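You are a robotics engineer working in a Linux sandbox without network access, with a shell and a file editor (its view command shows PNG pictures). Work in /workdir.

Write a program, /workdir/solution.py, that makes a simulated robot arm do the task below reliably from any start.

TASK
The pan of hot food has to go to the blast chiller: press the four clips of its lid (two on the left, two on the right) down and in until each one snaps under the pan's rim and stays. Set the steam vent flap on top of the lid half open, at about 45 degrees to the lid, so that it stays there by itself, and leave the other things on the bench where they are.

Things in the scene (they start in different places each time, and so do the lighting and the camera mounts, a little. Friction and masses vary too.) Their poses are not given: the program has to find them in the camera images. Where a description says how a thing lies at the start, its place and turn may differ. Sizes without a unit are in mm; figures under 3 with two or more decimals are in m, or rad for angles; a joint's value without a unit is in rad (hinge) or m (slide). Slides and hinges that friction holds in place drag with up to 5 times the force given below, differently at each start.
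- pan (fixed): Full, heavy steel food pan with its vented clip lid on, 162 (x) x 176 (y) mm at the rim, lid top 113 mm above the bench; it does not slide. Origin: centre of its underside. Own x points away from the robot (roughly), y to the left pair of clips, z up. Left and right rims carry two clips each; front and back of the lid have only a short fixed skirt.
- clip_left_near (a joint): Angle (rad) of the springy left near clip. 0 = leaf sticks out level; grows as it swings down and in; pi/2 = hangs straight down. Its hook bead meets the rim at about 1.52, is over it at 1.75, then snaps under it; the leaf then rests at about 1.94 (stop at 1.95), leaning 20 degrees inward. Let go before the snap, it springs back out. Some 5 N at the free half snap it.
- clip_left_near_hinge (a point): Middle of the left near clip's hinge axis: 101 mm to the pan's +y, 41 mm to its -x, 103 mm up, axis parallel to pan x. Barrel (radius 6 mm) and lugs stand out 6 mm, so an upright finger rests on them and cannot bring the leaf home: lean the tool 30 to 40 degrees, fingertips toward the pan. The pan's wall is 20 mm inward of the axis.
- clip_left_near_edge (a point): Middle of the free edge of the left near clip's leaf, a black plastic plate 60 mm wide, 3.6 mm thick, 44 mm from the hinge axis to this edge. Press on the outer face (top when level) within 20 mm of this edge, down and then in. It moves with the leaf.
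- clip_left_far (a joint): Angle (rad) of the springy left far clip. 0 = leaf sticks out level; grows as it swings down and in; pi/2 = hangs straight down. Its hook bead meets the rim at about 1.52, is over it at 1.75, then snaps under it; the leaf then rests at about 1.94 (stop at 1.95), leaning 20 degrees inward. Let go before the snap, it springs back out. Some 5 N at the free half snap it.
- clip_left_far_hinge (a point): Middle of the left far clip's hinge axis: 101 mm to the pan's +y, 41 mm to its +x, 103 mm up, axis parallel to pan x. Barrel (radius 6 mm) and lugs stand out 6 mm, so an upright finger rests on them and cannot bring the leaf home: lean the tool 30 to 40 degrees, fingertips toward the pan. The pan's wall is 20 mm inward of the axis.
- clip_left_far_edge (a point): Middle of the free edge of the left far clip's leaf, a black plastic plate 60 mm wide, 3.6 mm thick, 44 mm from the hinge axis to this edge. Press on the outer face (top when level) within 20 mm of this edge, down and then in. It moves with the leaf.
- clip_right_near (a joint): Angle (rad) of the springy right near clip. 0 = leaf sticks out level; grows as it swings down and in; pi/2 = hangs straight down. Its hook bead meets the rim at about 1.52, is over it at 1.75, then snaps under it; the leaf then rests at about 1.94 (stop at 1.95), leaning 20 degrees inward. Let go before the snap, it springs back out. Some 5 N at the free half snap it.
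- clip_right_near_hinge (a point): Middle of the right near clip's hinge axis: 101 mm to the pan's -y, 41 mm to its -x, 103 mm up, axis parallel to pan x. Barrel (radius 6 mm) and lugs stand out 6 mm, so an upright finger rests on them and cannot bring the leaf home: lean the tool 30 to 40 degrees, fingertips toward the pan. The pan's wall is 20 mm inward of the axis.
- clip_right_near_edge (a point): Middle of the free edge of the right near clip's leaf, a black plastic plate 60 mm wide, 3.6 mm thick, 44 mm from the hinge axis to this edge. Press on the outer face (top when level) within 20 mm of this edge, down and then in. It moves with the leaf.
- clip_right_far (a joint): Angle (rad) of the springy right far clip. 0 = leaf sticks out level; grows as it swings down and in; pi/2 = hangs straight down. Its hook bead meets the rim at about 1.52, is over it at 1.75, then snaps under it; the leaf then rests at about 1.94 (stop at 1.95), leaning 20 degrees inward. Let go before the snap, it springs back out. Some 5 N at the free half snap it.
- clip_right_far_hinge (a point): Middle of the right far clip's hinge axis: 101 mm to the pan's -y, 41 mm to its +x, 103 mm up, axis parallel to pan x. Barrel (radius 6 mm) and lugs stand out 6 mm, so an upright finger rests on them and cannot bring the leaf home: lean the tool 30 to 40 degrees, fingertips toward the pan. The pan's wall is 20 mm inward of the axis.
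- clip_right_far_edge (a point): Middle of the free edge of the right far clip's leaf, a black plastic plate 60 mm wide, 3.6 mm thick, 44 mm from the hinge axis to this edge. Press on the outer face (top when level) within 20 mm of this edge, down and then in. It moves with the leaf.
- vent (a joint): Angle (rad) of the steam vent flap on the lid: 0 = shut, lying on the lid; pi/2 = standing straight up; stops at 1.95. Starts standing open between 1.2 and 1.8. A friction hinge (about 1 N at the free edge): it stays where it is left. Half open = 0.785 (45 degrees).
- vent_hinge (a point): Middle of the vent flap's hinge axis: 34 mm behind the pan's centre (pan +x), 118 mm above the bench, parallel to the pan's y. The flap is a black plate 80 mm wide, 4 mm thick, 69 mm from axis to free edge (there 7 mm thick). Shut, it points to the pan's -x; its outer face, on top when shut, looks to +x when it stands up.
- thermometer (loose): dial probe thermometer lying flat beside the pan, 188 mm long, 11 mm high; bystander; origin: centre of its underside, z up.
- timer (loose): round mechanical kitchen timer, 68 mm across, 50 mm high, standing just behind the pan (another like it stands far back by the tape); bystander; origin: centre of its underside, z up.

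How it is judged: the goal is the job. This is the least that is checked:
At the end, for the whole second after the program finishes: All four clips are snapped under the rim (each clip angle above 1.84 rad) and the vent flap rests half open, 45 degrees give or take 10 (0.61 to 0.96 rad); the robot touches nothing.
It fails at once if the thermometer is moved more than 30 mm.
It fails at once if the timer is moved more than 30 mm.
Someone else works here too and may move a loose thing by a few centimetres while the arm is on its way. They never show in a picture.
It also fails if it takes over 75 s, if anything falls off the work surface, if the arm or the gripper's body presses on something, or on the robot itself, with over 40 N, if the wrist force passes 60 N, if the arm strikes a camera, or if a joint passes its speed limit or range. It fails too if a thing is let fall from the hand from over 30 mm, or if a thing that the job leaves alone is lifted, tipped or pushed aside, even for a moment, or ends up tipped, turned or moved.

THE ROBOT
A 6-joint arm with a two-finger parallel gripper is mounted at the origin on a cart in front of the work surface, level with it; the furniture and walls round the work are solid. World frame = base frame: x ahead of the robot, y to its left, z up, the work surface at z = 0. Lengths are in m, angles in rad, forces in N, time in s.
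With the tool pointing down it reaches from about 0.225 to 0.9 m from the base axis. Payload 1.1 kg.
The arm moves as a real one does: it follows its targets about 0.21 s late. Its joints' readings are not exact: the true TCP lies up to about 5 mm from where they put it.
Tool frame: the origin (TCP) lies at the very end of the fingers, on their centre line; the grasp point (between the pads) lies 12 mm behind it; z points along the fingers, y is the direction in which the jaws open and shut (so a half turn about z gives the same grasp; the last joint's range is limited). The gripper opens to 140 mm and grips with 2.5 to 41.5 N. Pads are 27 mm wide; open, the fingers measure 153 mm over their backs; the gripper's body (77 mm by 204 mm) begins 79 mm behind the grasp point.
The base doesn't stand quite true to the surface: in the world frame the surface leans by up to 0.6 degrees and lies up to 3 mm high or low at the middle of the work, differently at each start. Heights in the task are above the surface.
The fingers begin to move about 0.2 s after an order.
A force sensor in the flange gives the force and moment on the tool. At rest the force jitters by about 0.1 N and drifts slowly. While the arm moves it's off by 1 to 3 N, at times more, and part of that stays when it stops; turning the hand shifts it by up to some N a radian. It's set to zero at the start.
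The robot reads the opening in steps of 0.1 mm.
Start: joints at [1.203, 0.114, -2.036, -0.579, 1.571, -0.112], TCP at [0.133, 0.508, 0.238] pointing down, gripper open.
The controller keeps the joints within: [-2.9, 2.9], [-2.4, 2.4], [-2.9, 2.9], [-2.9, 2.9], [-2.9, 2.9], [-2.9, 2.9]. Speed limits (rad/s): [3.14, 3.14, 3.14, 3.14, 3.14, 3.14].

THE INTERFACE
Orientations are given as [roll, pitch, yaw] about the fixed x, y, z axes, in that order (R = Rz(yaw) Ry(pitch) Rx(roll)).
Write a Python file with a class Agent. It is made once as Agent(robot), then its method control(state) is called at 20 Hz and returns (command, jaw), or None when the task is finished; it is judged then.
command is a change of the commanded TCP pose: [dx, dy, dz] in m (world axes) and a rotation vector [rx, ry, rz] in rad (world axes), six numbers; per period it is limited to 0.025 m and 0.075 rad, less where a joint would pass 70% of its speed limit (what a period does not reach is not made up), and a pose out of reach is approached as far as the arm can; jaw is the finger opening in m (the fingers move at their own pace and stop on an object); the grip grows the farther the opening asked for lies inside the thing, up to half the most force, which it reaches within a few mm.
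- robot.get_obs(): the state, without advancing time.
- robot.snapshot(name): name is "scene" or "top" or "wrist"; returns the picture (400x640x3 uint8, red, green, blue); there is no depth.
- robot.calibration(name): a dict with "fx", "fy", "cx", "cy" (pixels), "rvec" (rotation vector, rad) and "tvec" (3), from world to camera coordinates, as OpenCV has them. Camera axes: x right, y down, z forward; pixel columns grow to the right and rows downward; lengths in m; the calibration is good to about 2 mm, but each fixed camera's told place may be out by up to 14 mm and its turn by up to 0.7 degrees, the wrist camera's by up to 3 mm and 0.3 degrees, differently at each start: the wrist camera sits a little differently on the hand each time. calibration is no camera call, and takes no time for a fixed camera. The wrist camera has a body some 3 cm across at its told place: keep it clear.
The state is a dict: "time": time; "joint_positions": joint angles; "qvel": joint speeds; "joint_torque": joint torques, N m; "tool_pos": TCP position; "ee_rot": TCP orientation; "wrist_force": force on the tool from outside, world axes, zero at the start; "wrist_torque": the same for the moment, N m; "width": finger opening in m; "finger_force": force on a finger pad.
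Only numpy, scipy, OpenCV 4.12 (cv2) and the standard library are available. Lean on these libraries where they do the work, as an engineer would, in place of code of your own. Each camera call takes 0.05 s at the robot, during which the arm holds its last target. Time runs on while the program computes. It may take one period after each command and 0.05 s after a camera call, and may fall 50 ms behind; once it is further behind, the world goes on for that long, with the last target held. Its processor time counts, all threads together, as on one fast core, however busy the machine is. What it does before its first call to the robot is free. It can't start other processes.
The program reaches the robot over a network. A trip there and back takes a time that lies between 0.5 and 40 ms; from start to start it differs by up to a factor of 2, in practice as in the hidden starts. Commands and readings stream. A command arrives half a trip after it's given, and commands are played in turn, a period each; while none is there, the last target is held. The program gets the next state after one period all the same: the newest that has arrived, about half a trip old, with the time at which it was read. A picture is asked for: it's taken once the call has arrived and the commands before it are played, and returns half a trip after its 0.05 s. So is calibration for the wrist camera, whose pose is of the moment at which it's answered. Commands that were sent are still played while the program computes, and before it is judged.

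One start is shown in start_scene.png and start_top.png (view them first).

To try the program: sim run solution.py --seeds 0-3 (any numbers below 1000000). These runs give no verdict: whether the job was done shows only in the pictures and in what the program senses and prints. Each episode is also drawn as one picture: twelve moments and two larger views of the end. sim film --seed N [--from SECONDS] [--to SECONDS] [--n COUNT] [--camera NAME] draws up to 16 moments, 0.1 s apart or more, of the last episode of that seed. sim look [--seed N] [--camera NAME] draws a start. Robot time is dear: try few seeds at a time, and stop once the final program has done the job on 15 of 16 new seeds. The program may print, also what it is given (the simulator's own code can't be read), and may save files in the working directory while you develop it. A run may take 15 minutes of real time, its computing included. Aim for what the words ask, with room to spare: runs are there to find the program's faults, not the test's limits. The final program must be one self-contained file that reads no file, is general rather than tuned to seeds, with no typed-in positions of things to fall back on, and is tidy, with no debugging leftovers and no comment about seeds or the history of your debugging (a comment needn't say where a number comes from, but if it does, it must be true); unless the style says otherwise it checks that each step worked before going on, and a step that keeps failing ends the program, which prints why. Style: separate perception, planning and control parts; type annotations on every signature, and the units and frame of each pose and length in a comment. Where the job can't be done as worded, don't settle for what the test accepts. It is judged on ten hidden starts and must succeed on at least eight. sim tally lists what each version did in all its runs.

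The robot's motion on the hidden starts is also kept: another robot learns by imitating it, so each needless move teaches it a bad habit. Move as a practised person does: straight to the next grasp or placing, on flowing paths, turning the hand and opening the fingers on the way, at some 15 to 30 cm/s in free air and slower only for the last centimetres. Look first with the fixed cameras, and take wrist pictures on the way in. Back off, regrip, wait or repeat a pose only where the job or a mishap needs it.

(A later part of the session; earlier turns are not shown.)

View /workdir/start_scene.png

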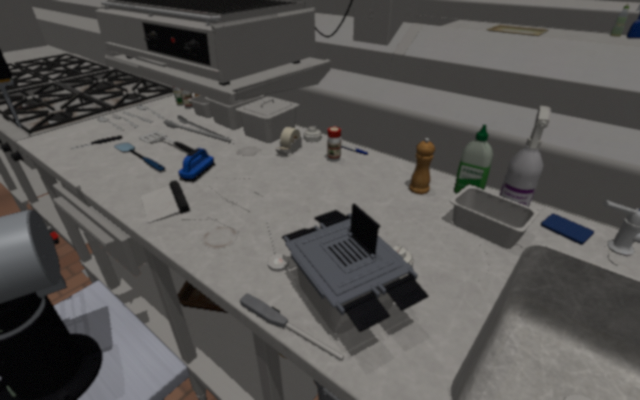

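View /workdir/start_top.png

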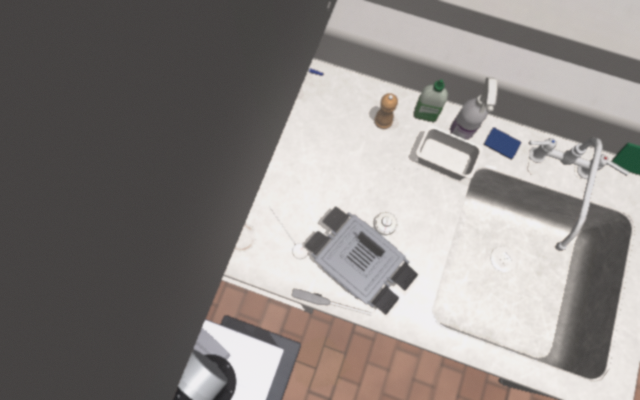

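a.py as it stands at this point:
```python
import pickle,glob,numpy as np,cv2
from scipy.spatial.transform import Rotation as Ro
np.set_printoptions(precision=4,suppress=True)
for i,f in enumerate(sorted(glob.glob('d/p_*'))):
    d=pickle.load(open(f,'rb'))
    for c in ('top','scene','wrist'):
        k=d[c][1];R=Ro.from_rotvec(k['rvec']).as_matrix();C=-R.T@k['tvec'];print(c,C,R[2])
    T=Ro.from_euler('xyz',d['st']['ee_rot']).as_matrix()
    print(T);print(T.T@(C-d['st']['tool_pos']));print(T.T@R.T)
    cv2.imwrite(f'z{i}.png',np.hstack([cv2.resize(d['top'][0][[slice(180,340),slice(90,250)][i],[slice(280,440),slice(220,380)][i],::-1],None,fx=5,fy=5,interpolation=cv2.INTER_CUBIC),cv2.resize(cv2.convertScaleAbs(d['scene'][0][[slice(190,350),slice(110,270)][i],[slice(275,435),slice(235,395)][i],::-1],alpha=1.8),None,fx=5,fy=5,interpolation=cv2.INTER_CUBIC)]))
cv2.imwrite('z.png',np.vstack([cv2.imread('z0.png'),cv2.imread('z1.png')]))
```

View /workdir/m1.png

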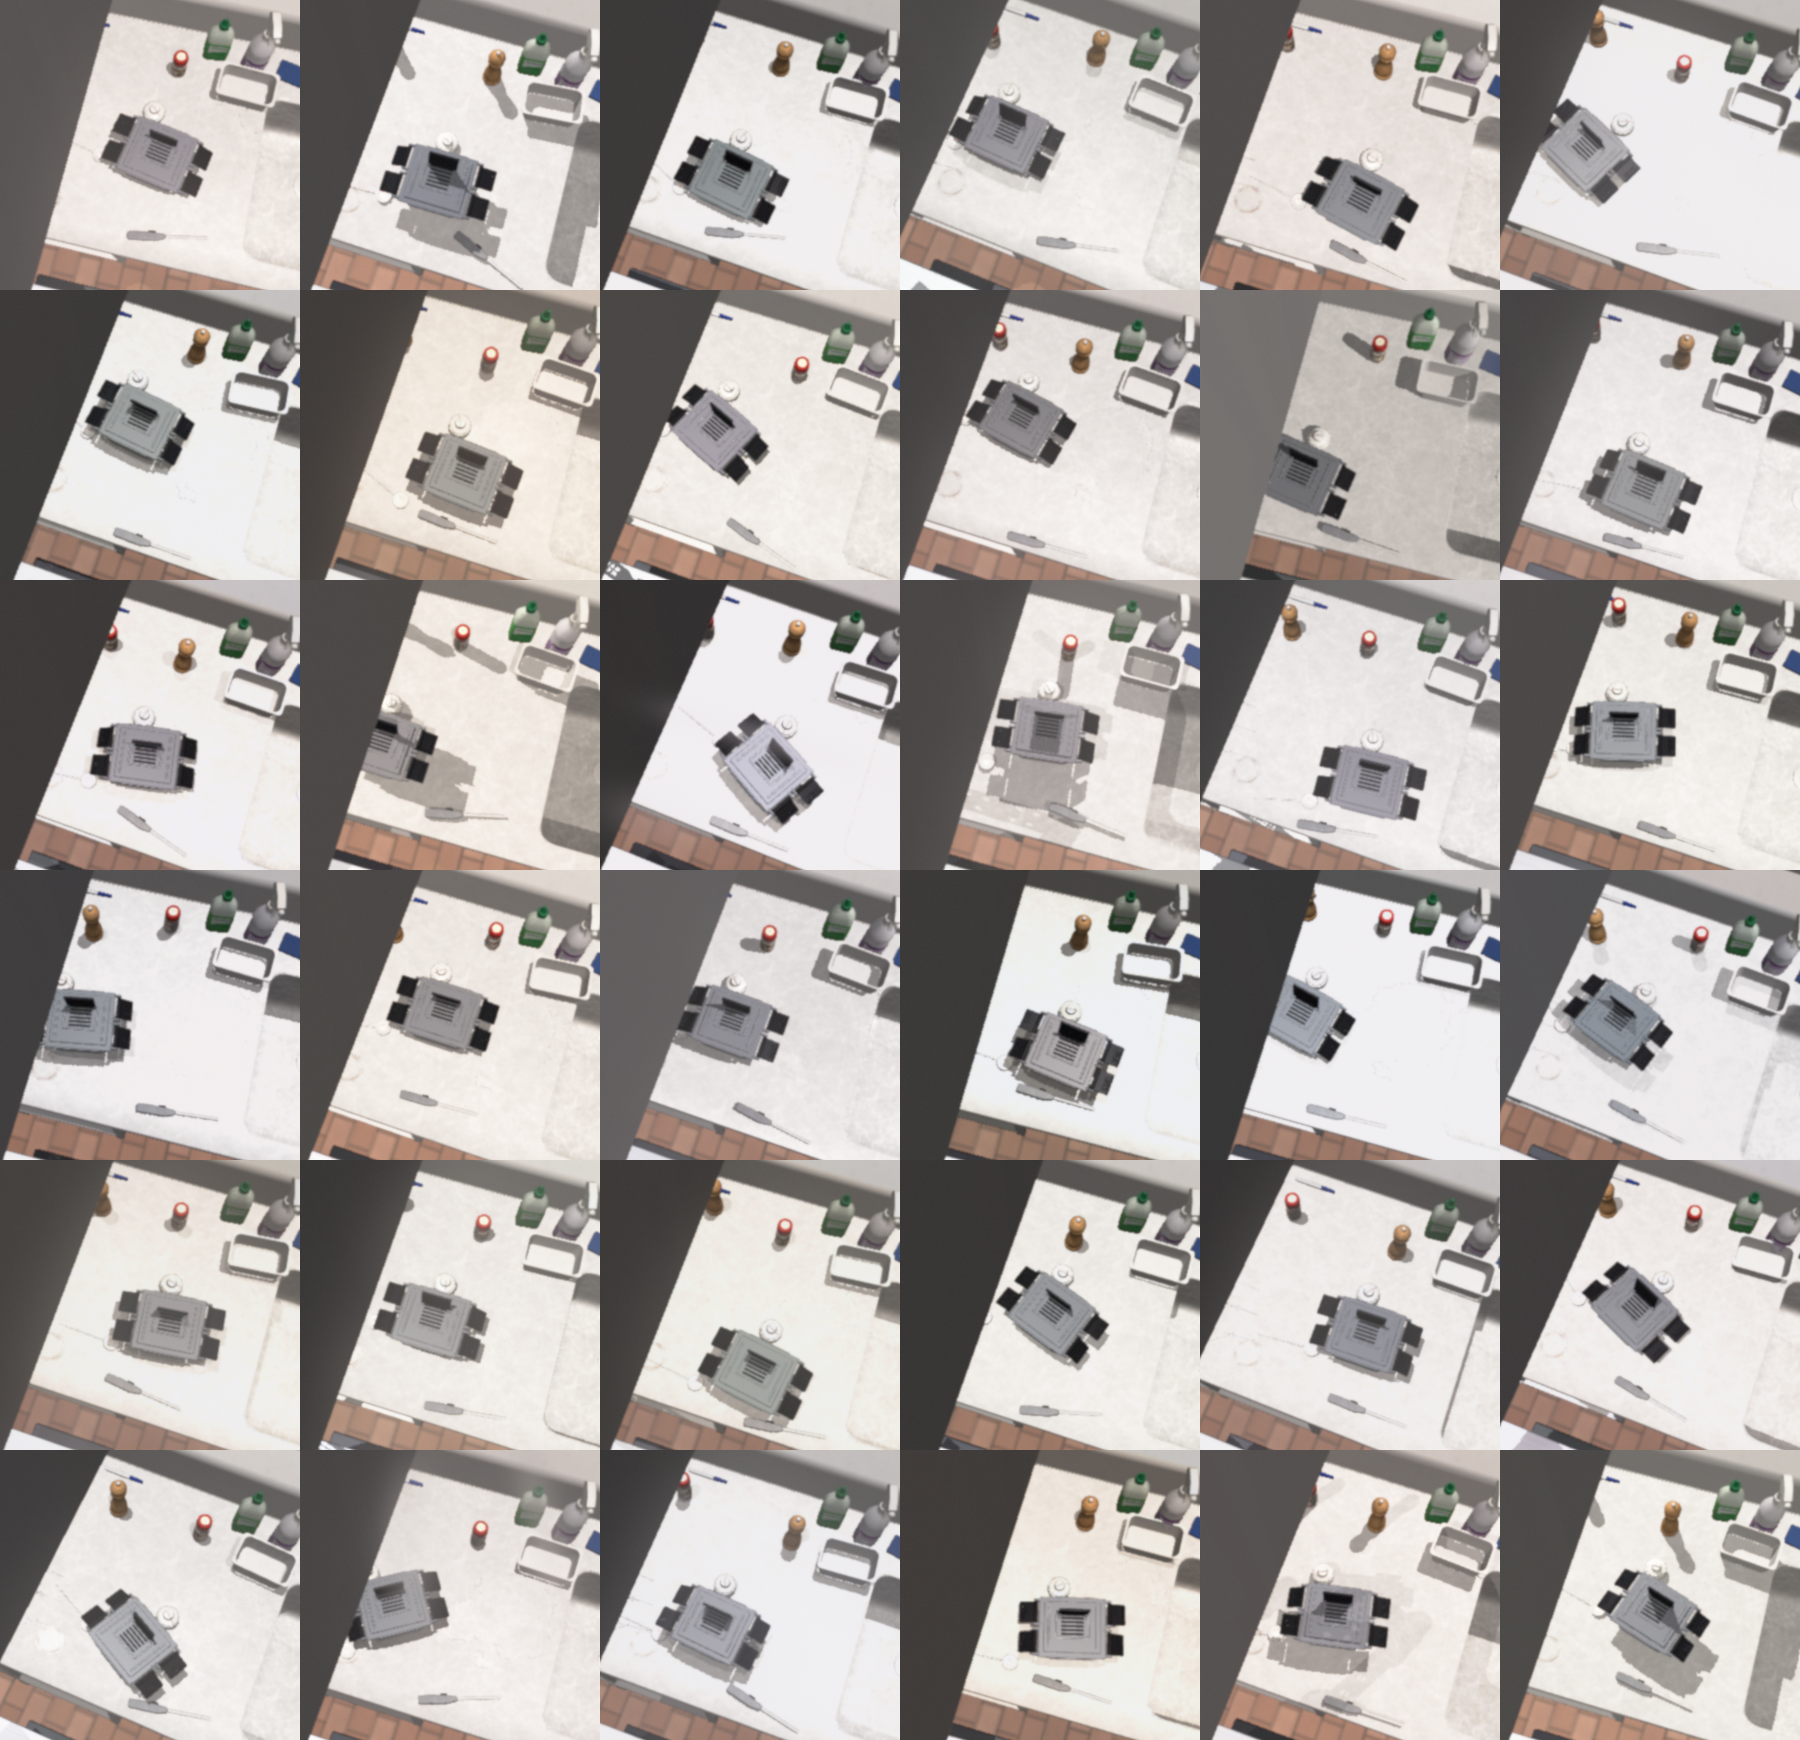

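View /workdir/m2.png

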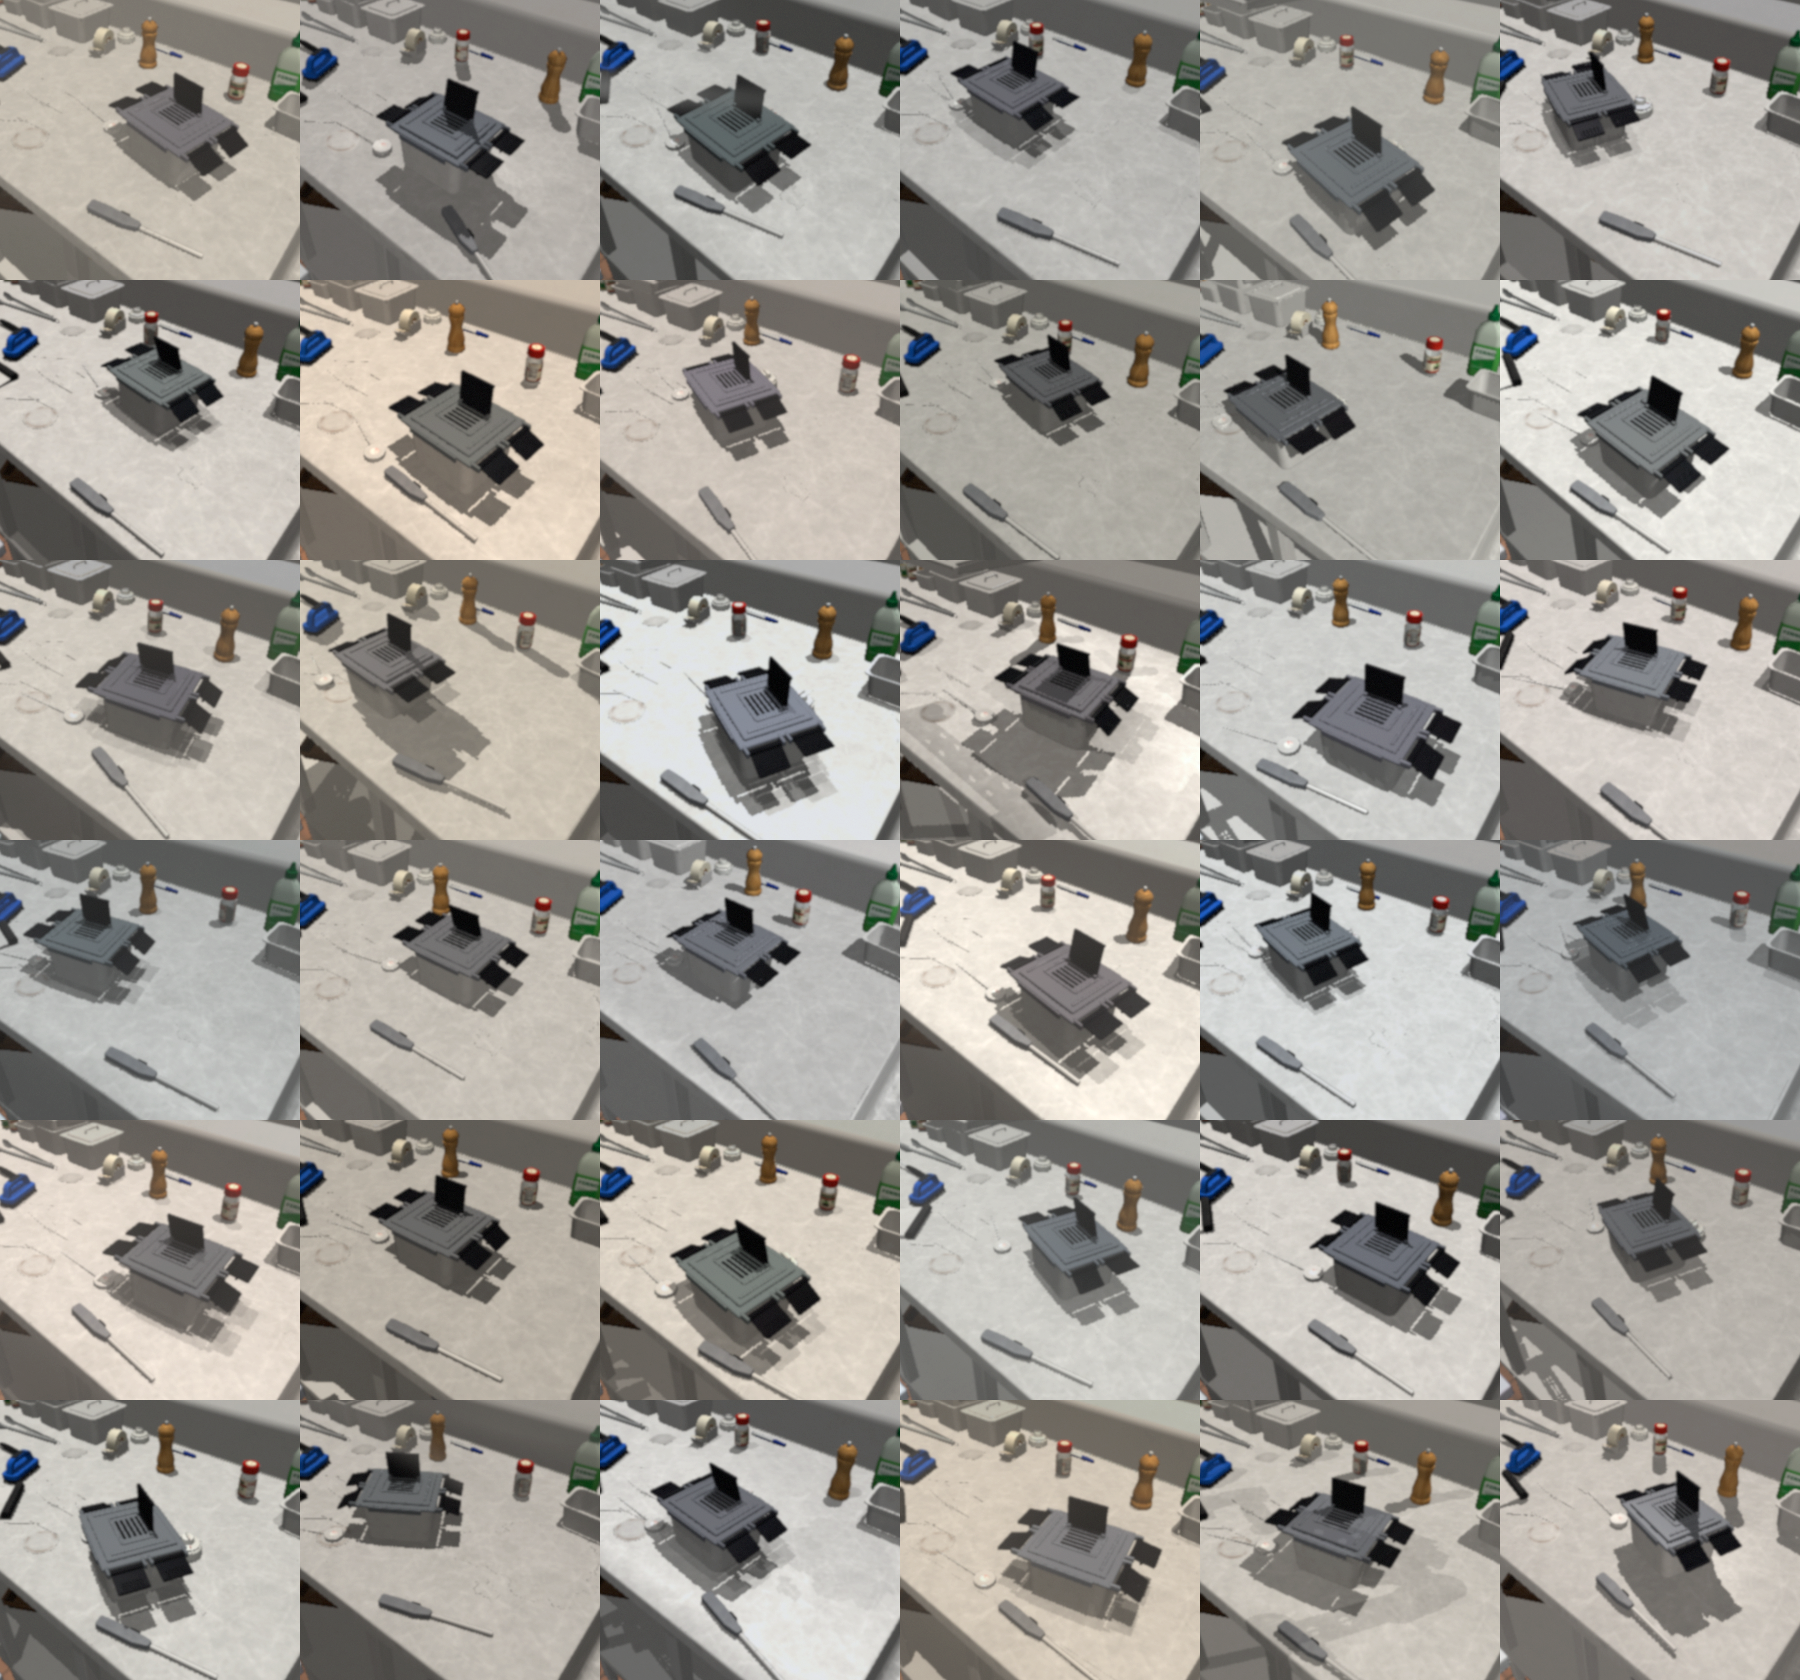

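```bash
cd /workdir; cat > a.py <<'E'
import pickle,glob,numpy as np,cv2
from scipy.spatial.transform import Rotation as Ro
np.set_printoptions(precision=4,suppress=True)
d=pickle.load(open(sorted(glob.glob('d/p_*'))[1],'rb'))
def bp(k,u,v,z):
    R=Ro.from_rotvec(k['rvec']).as_matrix();C=-R.T@k['tvec'];r=R.T@[(u-k['cx'])/k['fx'],(v-k['cy'])/k['fy'],1];return C+r*(z-C[2])/r[2]
k=d['top'][1]
for u,v in [(220+455/5,90+520/5),(220+350/5,90+620/5),(220+570/5,90+690/5)]: print(bp(k,u,v,.1))
k=d['scene'][1]
for u,v in [(334,160),(421,192),(325,65),(215,85)]: print(bp(k,u,v,0),bp(k,u,v,.3))
E
python a.py
```

```text
[ 0.5913 -0.0829  0.1   ]
[ 0.5194 -0.0457  0.1   ]
[ 0.5182 -0.1719  0.1   ]
[0.8349 0.0404 0.    ] [ 0.4169 -0.28    0.3   ]
[ 0.8311 -0.2546  0.    ] [ 0.4151 -0.423   0.3   ]
[1.6162 0.6887 0.    ] [0.7958 0.0344 0.3   ]
[1.0835 0.9386 0.    ] [0.5375 0.1555 0.3   ]
```

```bash
cd /workdir; cat > probe2.py <<'E'
import numpy as np, pickle
from scipy.spatial.transform import Rotation as Ro
P=np.array([0.499,-0.174,0]);YAW=-0.475
RP=Ro.from_euler('z',YAW)
def ori(lean): return RP*Ro.from_euler('x',-lean)*Ro.from_euler('xyz',[np.pi,0,np.pi/2])
class Agent:
    def __init__(s, robot):
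        s.r=robot; s.g=s.run(); s.log=[]; s.pics=[]
    def control(s, st):
        s.st=st; s.log.append((st,getattr(s,'p',None)))
        c=next(s.g,None)
        if c is None: pickle.dump((s.log,s.pics),open('d/v.pkl','wb'))
        return c
    def snap(s,n='wrist'):
        im=s.r.snapshot(n);k=s.r.calibration(n);s.pics.append((n,im,k,s.st,s.r.get_obs()))
    def go(s,p,R,jaw,T,snap=False):
        p=P+RP.apply(p);p0=s.p.copy();rv=(R*s.R.inv()).as_rotvec();n=int(T*20);a0=0
        for i in range(1,n+1):
            u=i/n;a=u*u*(3-2*u);s.p=s.p+(p-p0)*(a-a0)
            yield np.r_[(p-p0)*(a-a0),rv*(a-a0)],jaw
            a0=a
            if snap and i in(n*6//10,n*8//10): s.snap()
        s.R=R
        for i in range(10): yield np.zeros(6),jaw
        s.snap()
    def run(s):
        s.p=s.st['tool_pos'].copy();s.R=Ro.from_euler('xyz',s.st['ee_rot'])
        s.snap('top');s.snap('scene')
        yield from s.go([0,.14,.2],ori(.6),.076,3.2,True)
        yield from s.go([0,.14,.135],ori(.6),.076,.8)
        yield from s.go([0,0,.23],ori(0),.076,1.2)
        yield from s.go([0,-.14,.15],ori(-.6),.076,1.5)
        yield from s.go([0,-.14,.2],ori(-.6),.0,1.)
E
sim run probe2.py --seeds 0; python -c "
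import pickle,cv2,numpy as np
log,p=pickle.load(open('d/v.pkl','rb'))
im=[x[1][...,::-1] for x in p]
for x in p: print(x[3]['time'],x[4]['time'],x[4]['joint_positions'].round(2),x[4]['width'])
cv2.imwrite('m1.png',np.vstack([np.hstack(im[i:i+3]) for i in (0,3,6)]))"
```

View /workdir/m1.png

```text
seed 0: ran (12.02 s)
  peaks (forces smoothed over 0.04 s; joint_speed as a share of its limit): {'wrist_N': 0.81, 'joint_speed': 0.21}
seed 0 drawn, picture: /workdir/pics/film_3_0.png
1 run
0.0 0.05 [ 1.2   0.11 -2.04 -0.58  1.57 -0.11] 0.13968
0.0 0.1083 [ 1.2   0.11 -2.04 -0.58  1.57 -0.11] 0.13968
2.0083 2.0667 [ 0.44  0.04 -2.11 -0.31  1.35 -0.72] 0.076032
2.7167 2.775 [ 0.14  0.23 -1.94 -0.29  1.16 -0.92] 0.076032
3.925 3.9833 [ 0.02  0.38 -1.78 -0.28  1.05 -1.  ] 0.076032
5.2833 5.3417 [ 0.01  0.47 -1.85 -0.44  1.05 -1.  ] 0.076032
7.0417 7.1 [-0.45  0.13 -2.04 -0.6   1.57 -1.54] 0.076032
9.1 9.1583 [-0.94  0.33 -2.03 -0.49  2.1  -2.12] 0.076032
10.6583 10.7167 [-0.94  0.25 -1.98 -0.35  2.1  -2.12] 0.000432
```

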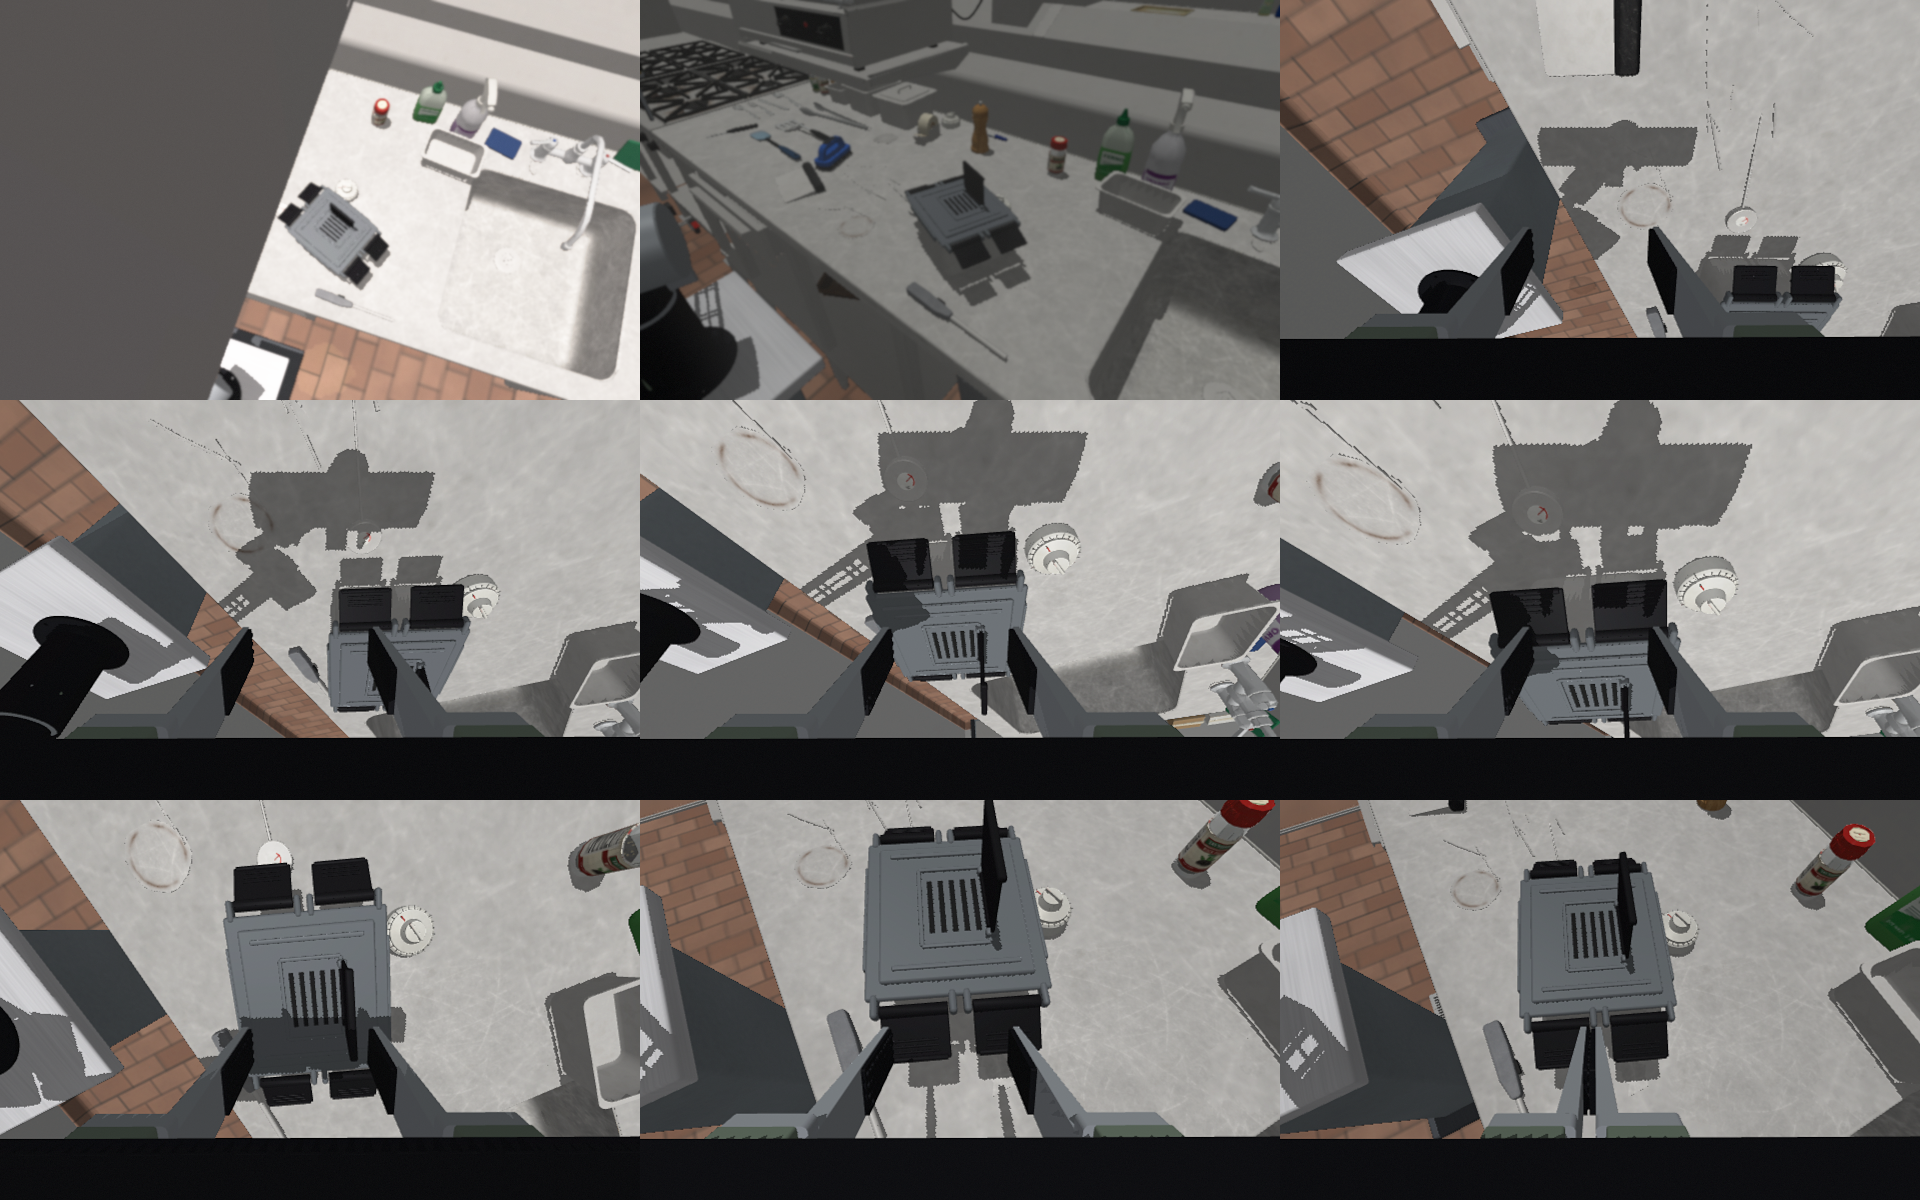

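```bash
cd /workdir; python -c "
import pickle,cv2,numpy as np
log,p=pickle.load(open('d/v.pkl','rb'))
def z(i,x,y): return cv2.resize((255*(p[i][1][y:y+320,x:x+300,::-1]/255.)**.55).astype('uint8'),None,fx=3,fy=3,interpolation=cv2.INTER_CUBIC)
cv2.imwrite('m1.png',np.vstack([np.hstack([z(5,160,60),z(6,160,30)]),np.hstack([z(7,160,0),z(8,160,30)])]))"
```

View /workdir/m1.png

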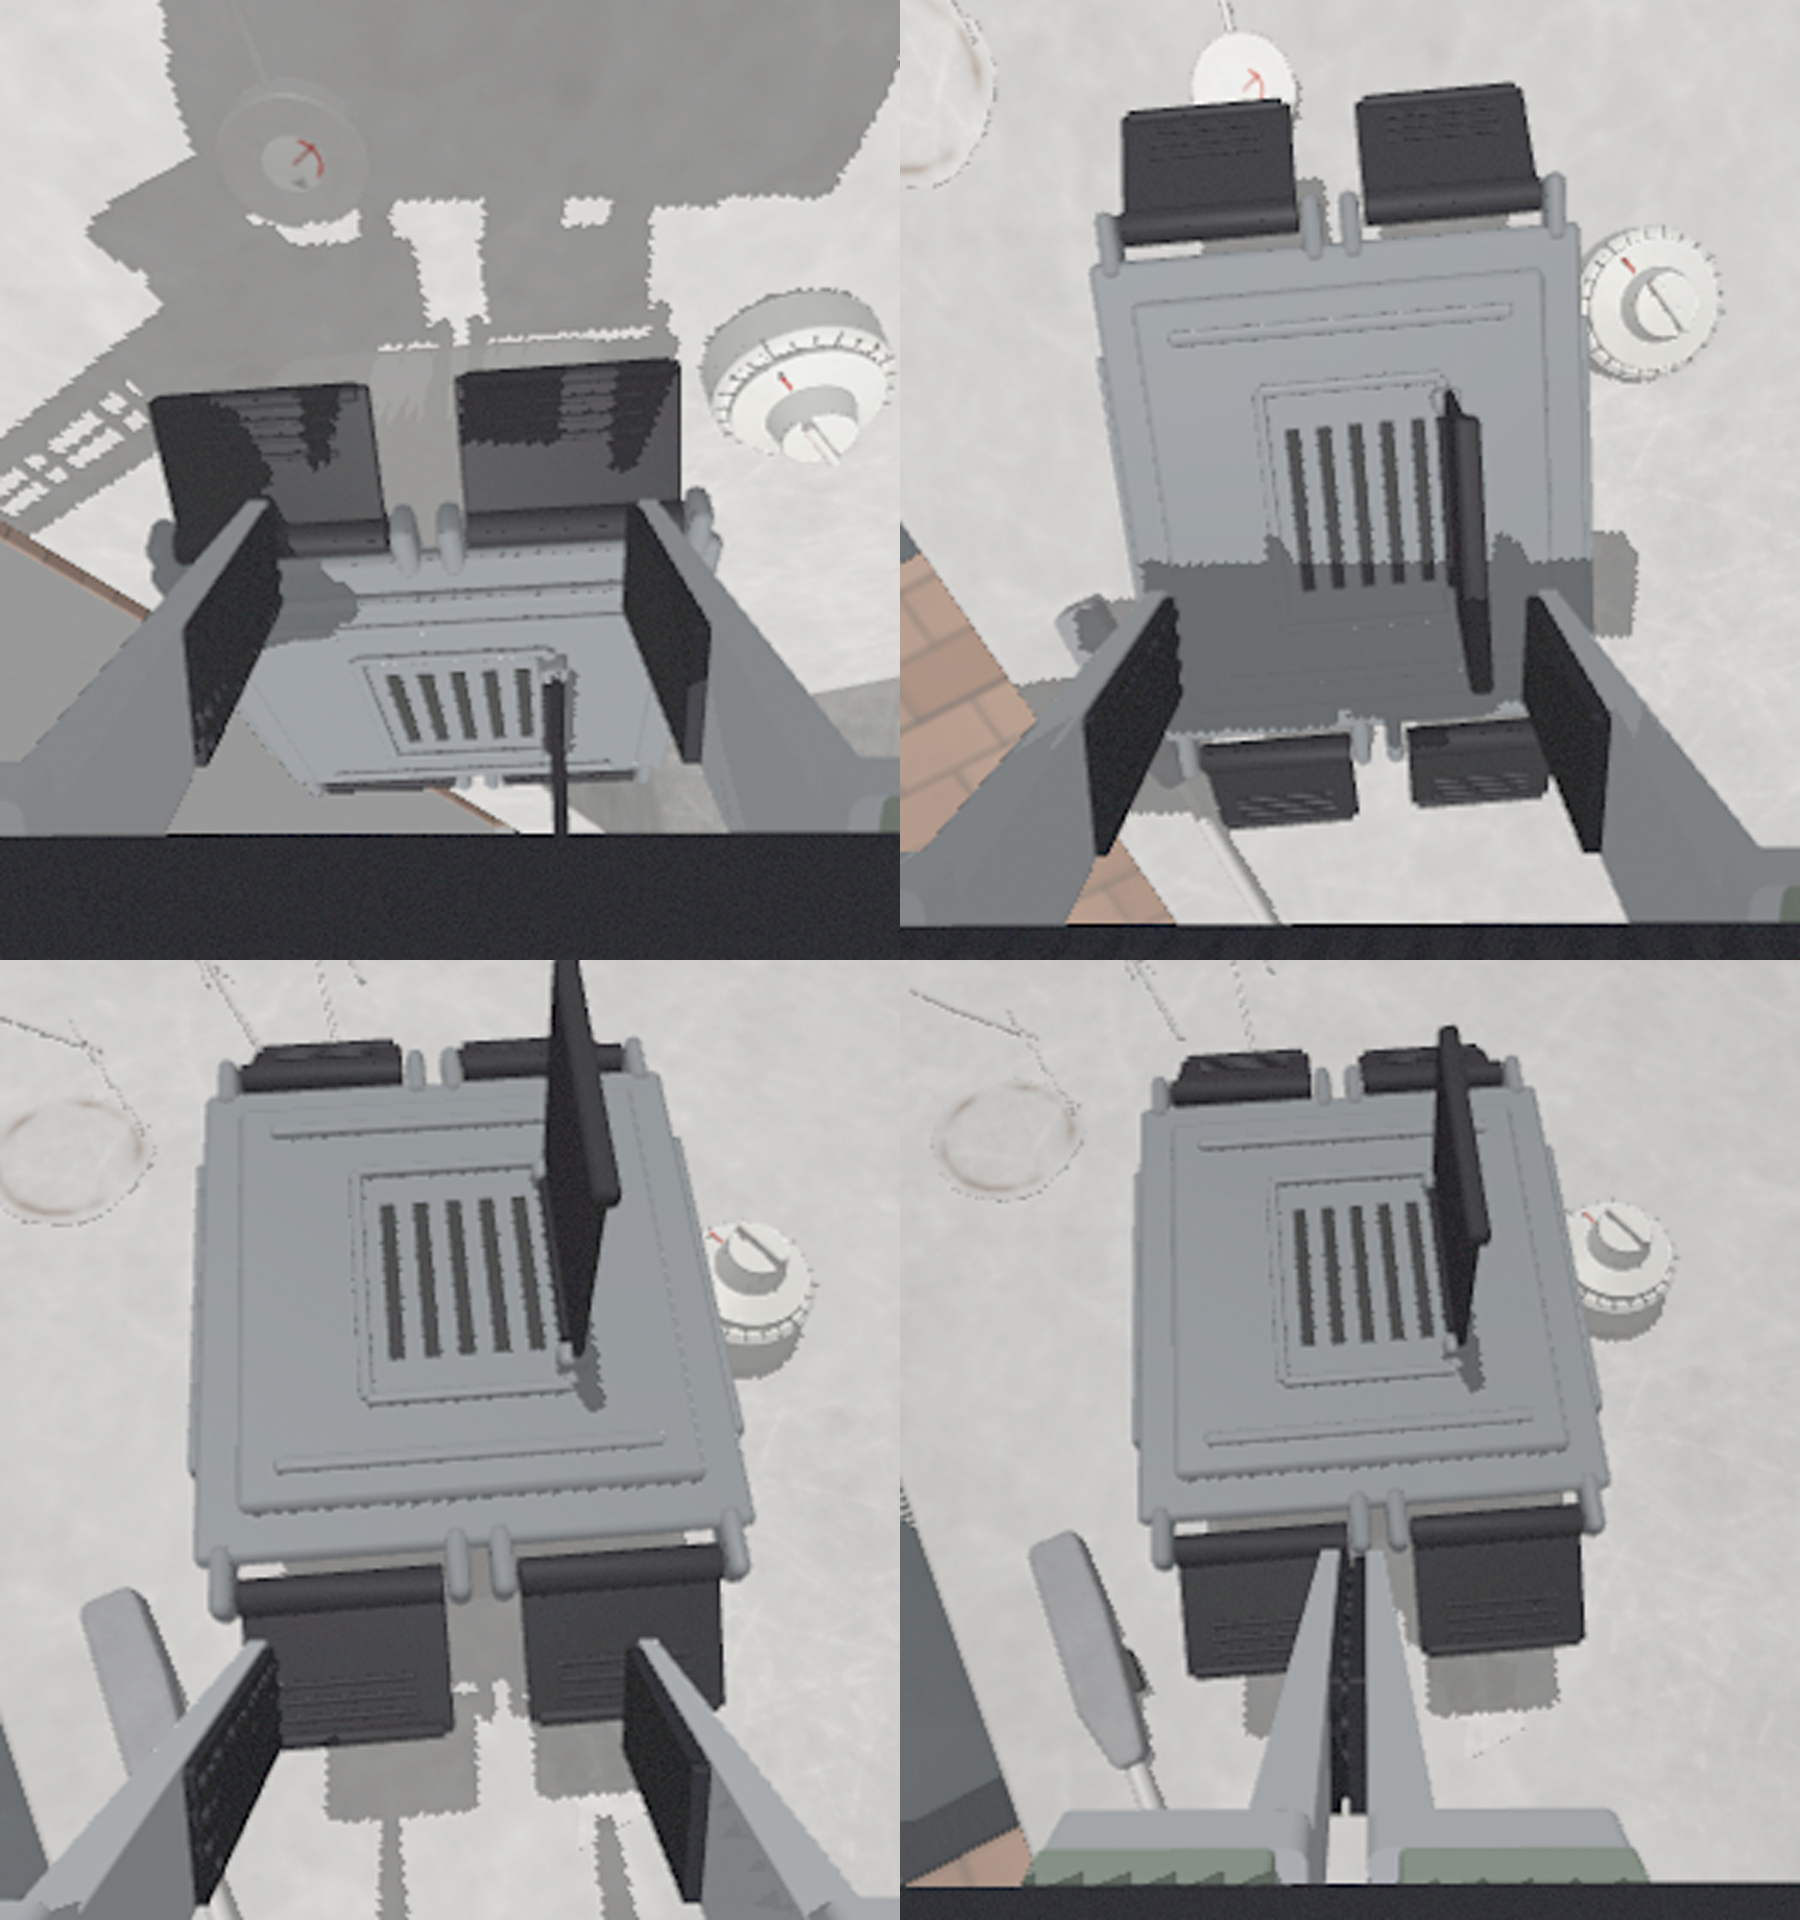

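```bash
cd /workdir; cat > a.py <<'E'
import pickle,numpy as np,cv2
from scipy.spatial.transform import Rotation as Ro
from scipy.optimize import least_squares
np.set_printoptions(precision=4,suppress=True,linewidth=150)
log,p=pickle.load(open('d/v.pkl','rb'))
def proj(k,P):
    c=Ro.from_rotvec(k['rvec']).apply(P)+k['tvec'];return c[...,:2]/c[...,2:]*k['fx']+[k['cx'],k['cy']]
org={5:(160,60,0,0),6:(160,30,900,0),7:(160,0,0,960),8:(160,30,900,960)}
def px(i,u,v):
    x,y,a,b=org[i];return np.array([x+(u-a+.5)/3-.5,y+(v-b+.5)/3-.5])
pts={'s1L':{5:(394,675),6:(1292,429),7:(387,1205),8:(1300,1210)},'s1R':{5:(414,741),6:(1309,590),7:(397,1359),8:(1309,1345)},
's5L':{5:(523,669),6:(1418,420),7:(518,1197),8:(1412,1202)},'s5R':{5:(526,736),6:(1429,580),7:(538,1349),8:(1427,1337)},
'lid nl':{6:(1092,268),7:(207,1101),8:(1142,1112)},'lid fl':{6:(1578,226),7:(658,1074),8:(1534,1088)},'lid nr':{7:(196,1563),8:(1140,1522)},'lid fr':{7:(753,1522),8:(1608,1485)},
'bar ln in':{5:(388,535),6:(1298,218),7:(402,1062),8:(1310,1086)},'bar lf in':{5:(466,531),6:(1366,209),7:(461,1060),8:(1363,1080)},
'bar rn in':{6:(1351,742),7:(445,1585),8:(1345,1540)},'bar rf in':{6:(1407,738),7:(520,1578),8:(1412,1532)}}
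out={}
for n,o in pts.items():
    r=least_squares(lambda P:np.concatenate([proj(p[i][2],P)-px(i,*uv) for i,uv in o.items()]),[.5,-.17,.1]);out[n]=r.x;print(n,r.x,np.abs(r.fun).max())
c=np.mean([out[k] for k in out if k.startswith('bar')],0)
d=out['bar ln in']+out['bar lf in']-out['bar rn in']-out['bar rf in'];yaw=np.arctan2(-d[0],d[1]);print(c,yaw)
for n in out: print(n,Ro.from_euler('z',-yaw).apply(out[n]-c)+[0,0,.103])
for s,c in log[::12]:
    if c is not None: print(s['time'],s['tool_pos']-c,s['wrist_force'])
E
python a.py; for s in $(seq 10 25); do f=$(sim look --seed $s --camera wrist | awk '{print $2}'); mv $f L/wrist_$s.png; done; python -c "
import cv2,numpy as np
im=[cv2.resize((255*(cv2.imread(f'L/wrist_{i}.png')[210:330,390:480]/255.)**.6).astype('uint8'),None,fx=4,fy=4,interpolation=cv2.INTER_NEAREST) for i in range(10,25)]
cv2.imwrite('m1.png',np.vstack([np.hstack(im[i:i+5]) for i in range(0,15,5)]))"
```

View /workdir/m1.png

```text
s1L [ 0.493  -0.1374  0.1163] 1.2369917450593562
s1R [ 0.4699 -0.1925  0.1163] 0.6557523937258907
s5L [ 0.5337 -0.1542  0.1161] 1.2447411530551449
s5R [ 0.5105 -0.2091  0.1158] 0.6659130282255319
lid nl [ 0.4571 -0.0575  0.109 ] 0.3944830645311299
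lid fl [ 0.6105 -0.1209  0.1085] 0.26226896450782533
lid nr [ 0.3892 -0.224   0.1087] 0.09366026497610846
lid fr [ 0.5422 -0.2864  0.1055] 0.08567500581335707
bar ln in [ 0.5282 -0.0749  0.1084] 1.920426705257988
bar lf in [ 0.5492 -0.0829  0.1083] 1.2667212908724537
bar rn in [ 0.451  -0.2608  0.1019] 0.8647256121465148
bar rf in [ 0.4723 -0.2692  0.1026] 0.22683836693875037
[ 0.5002 -0.172   0.1053] -0.392586670200912
s1L [-0.0198  0.0292  0.1141]
s1R [-0.0201 -0.0306  0.114 ]
s5L [0.0241 0.0292 0.1138]
s5R [ 0.0238 -0.0304  0.1135]
lid nl [-0.0836  0.0893  0.1067]
lid fl [0.0823 0.0894 0.1062]
lid nr [-0.0826 -0.0906  0.1064]
lid fr [ 0.0826 -0.0897  0.1033]
bar ln in [-0.0112  0.1004  0.1061]
bar lf in [0.0112 0.1011 0.106 ]
bar rn in [-0.0114 -0.1009  0.0996]
bar rf in [ 0.0114 -0.1005  0.1003]
0.7083 [-0.0192  0.0261  0.0025] [-1.4586  0.2682 -0.1202]
1.3083 [-0.0339  0.0468  0.0041] [-1.6407  0.8037 -1.847 ]
1.9083 [-0.0392  0.0525  0.0044] [ 0.7896 -0.8102 -2.7123]
2.5667 [-0.0331  0.0434  0.004 ] [ 0.8553 -1.4535 -3.4958]
3.225 [-0.0142  0.0198  0.002 ] [ 0.678  -2.8547 -4.092 ]
3.825 [0.     0.0012 0.001 ] [ 0.4481 -2.1847 -5.3524]
4.4833 [0.0006 0.0007 0.0229] [ 0.5572 -1.6435 -4.6064]
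5.0833 [0.0004 0.0007 0.0018] [ 0.6594 -2.317  -4.8561]
5.7417 [ 0.0107  0.0215 -0.016 ] [ 1.5322 -1.5075 -4.2003]
6.3417 [ 0.0123  0.0237 -0.0175] [ 1.1239 -0.8765 -1.4287]
6.9417 [0.0005 0.0013 0.0001] [ 1.4532  0.1472 -0.4172]
7.6 [0.0094 0.0186 0.0126] [2.2683 0.3384 0.1834]
8.2 [0.0108 0.0232 0.0141] [ 0.6996 -0.1158  3.7325]
8.8 [0.0005 0.0021 0.0013] [ 1.551  -1.1227  4.7093]
9.4583 [ 0.0001  0.0011 -0.0084] [ 1.0013 -1.5758  4.7831]
10.0583 [ 0.0004  0.0005 -0.0089] [ 1.546  -0.3662  4.8443]
10.6583 [0.0002 0.0008 0.0005] [ 1.5    -1.5056  4.7514]
```

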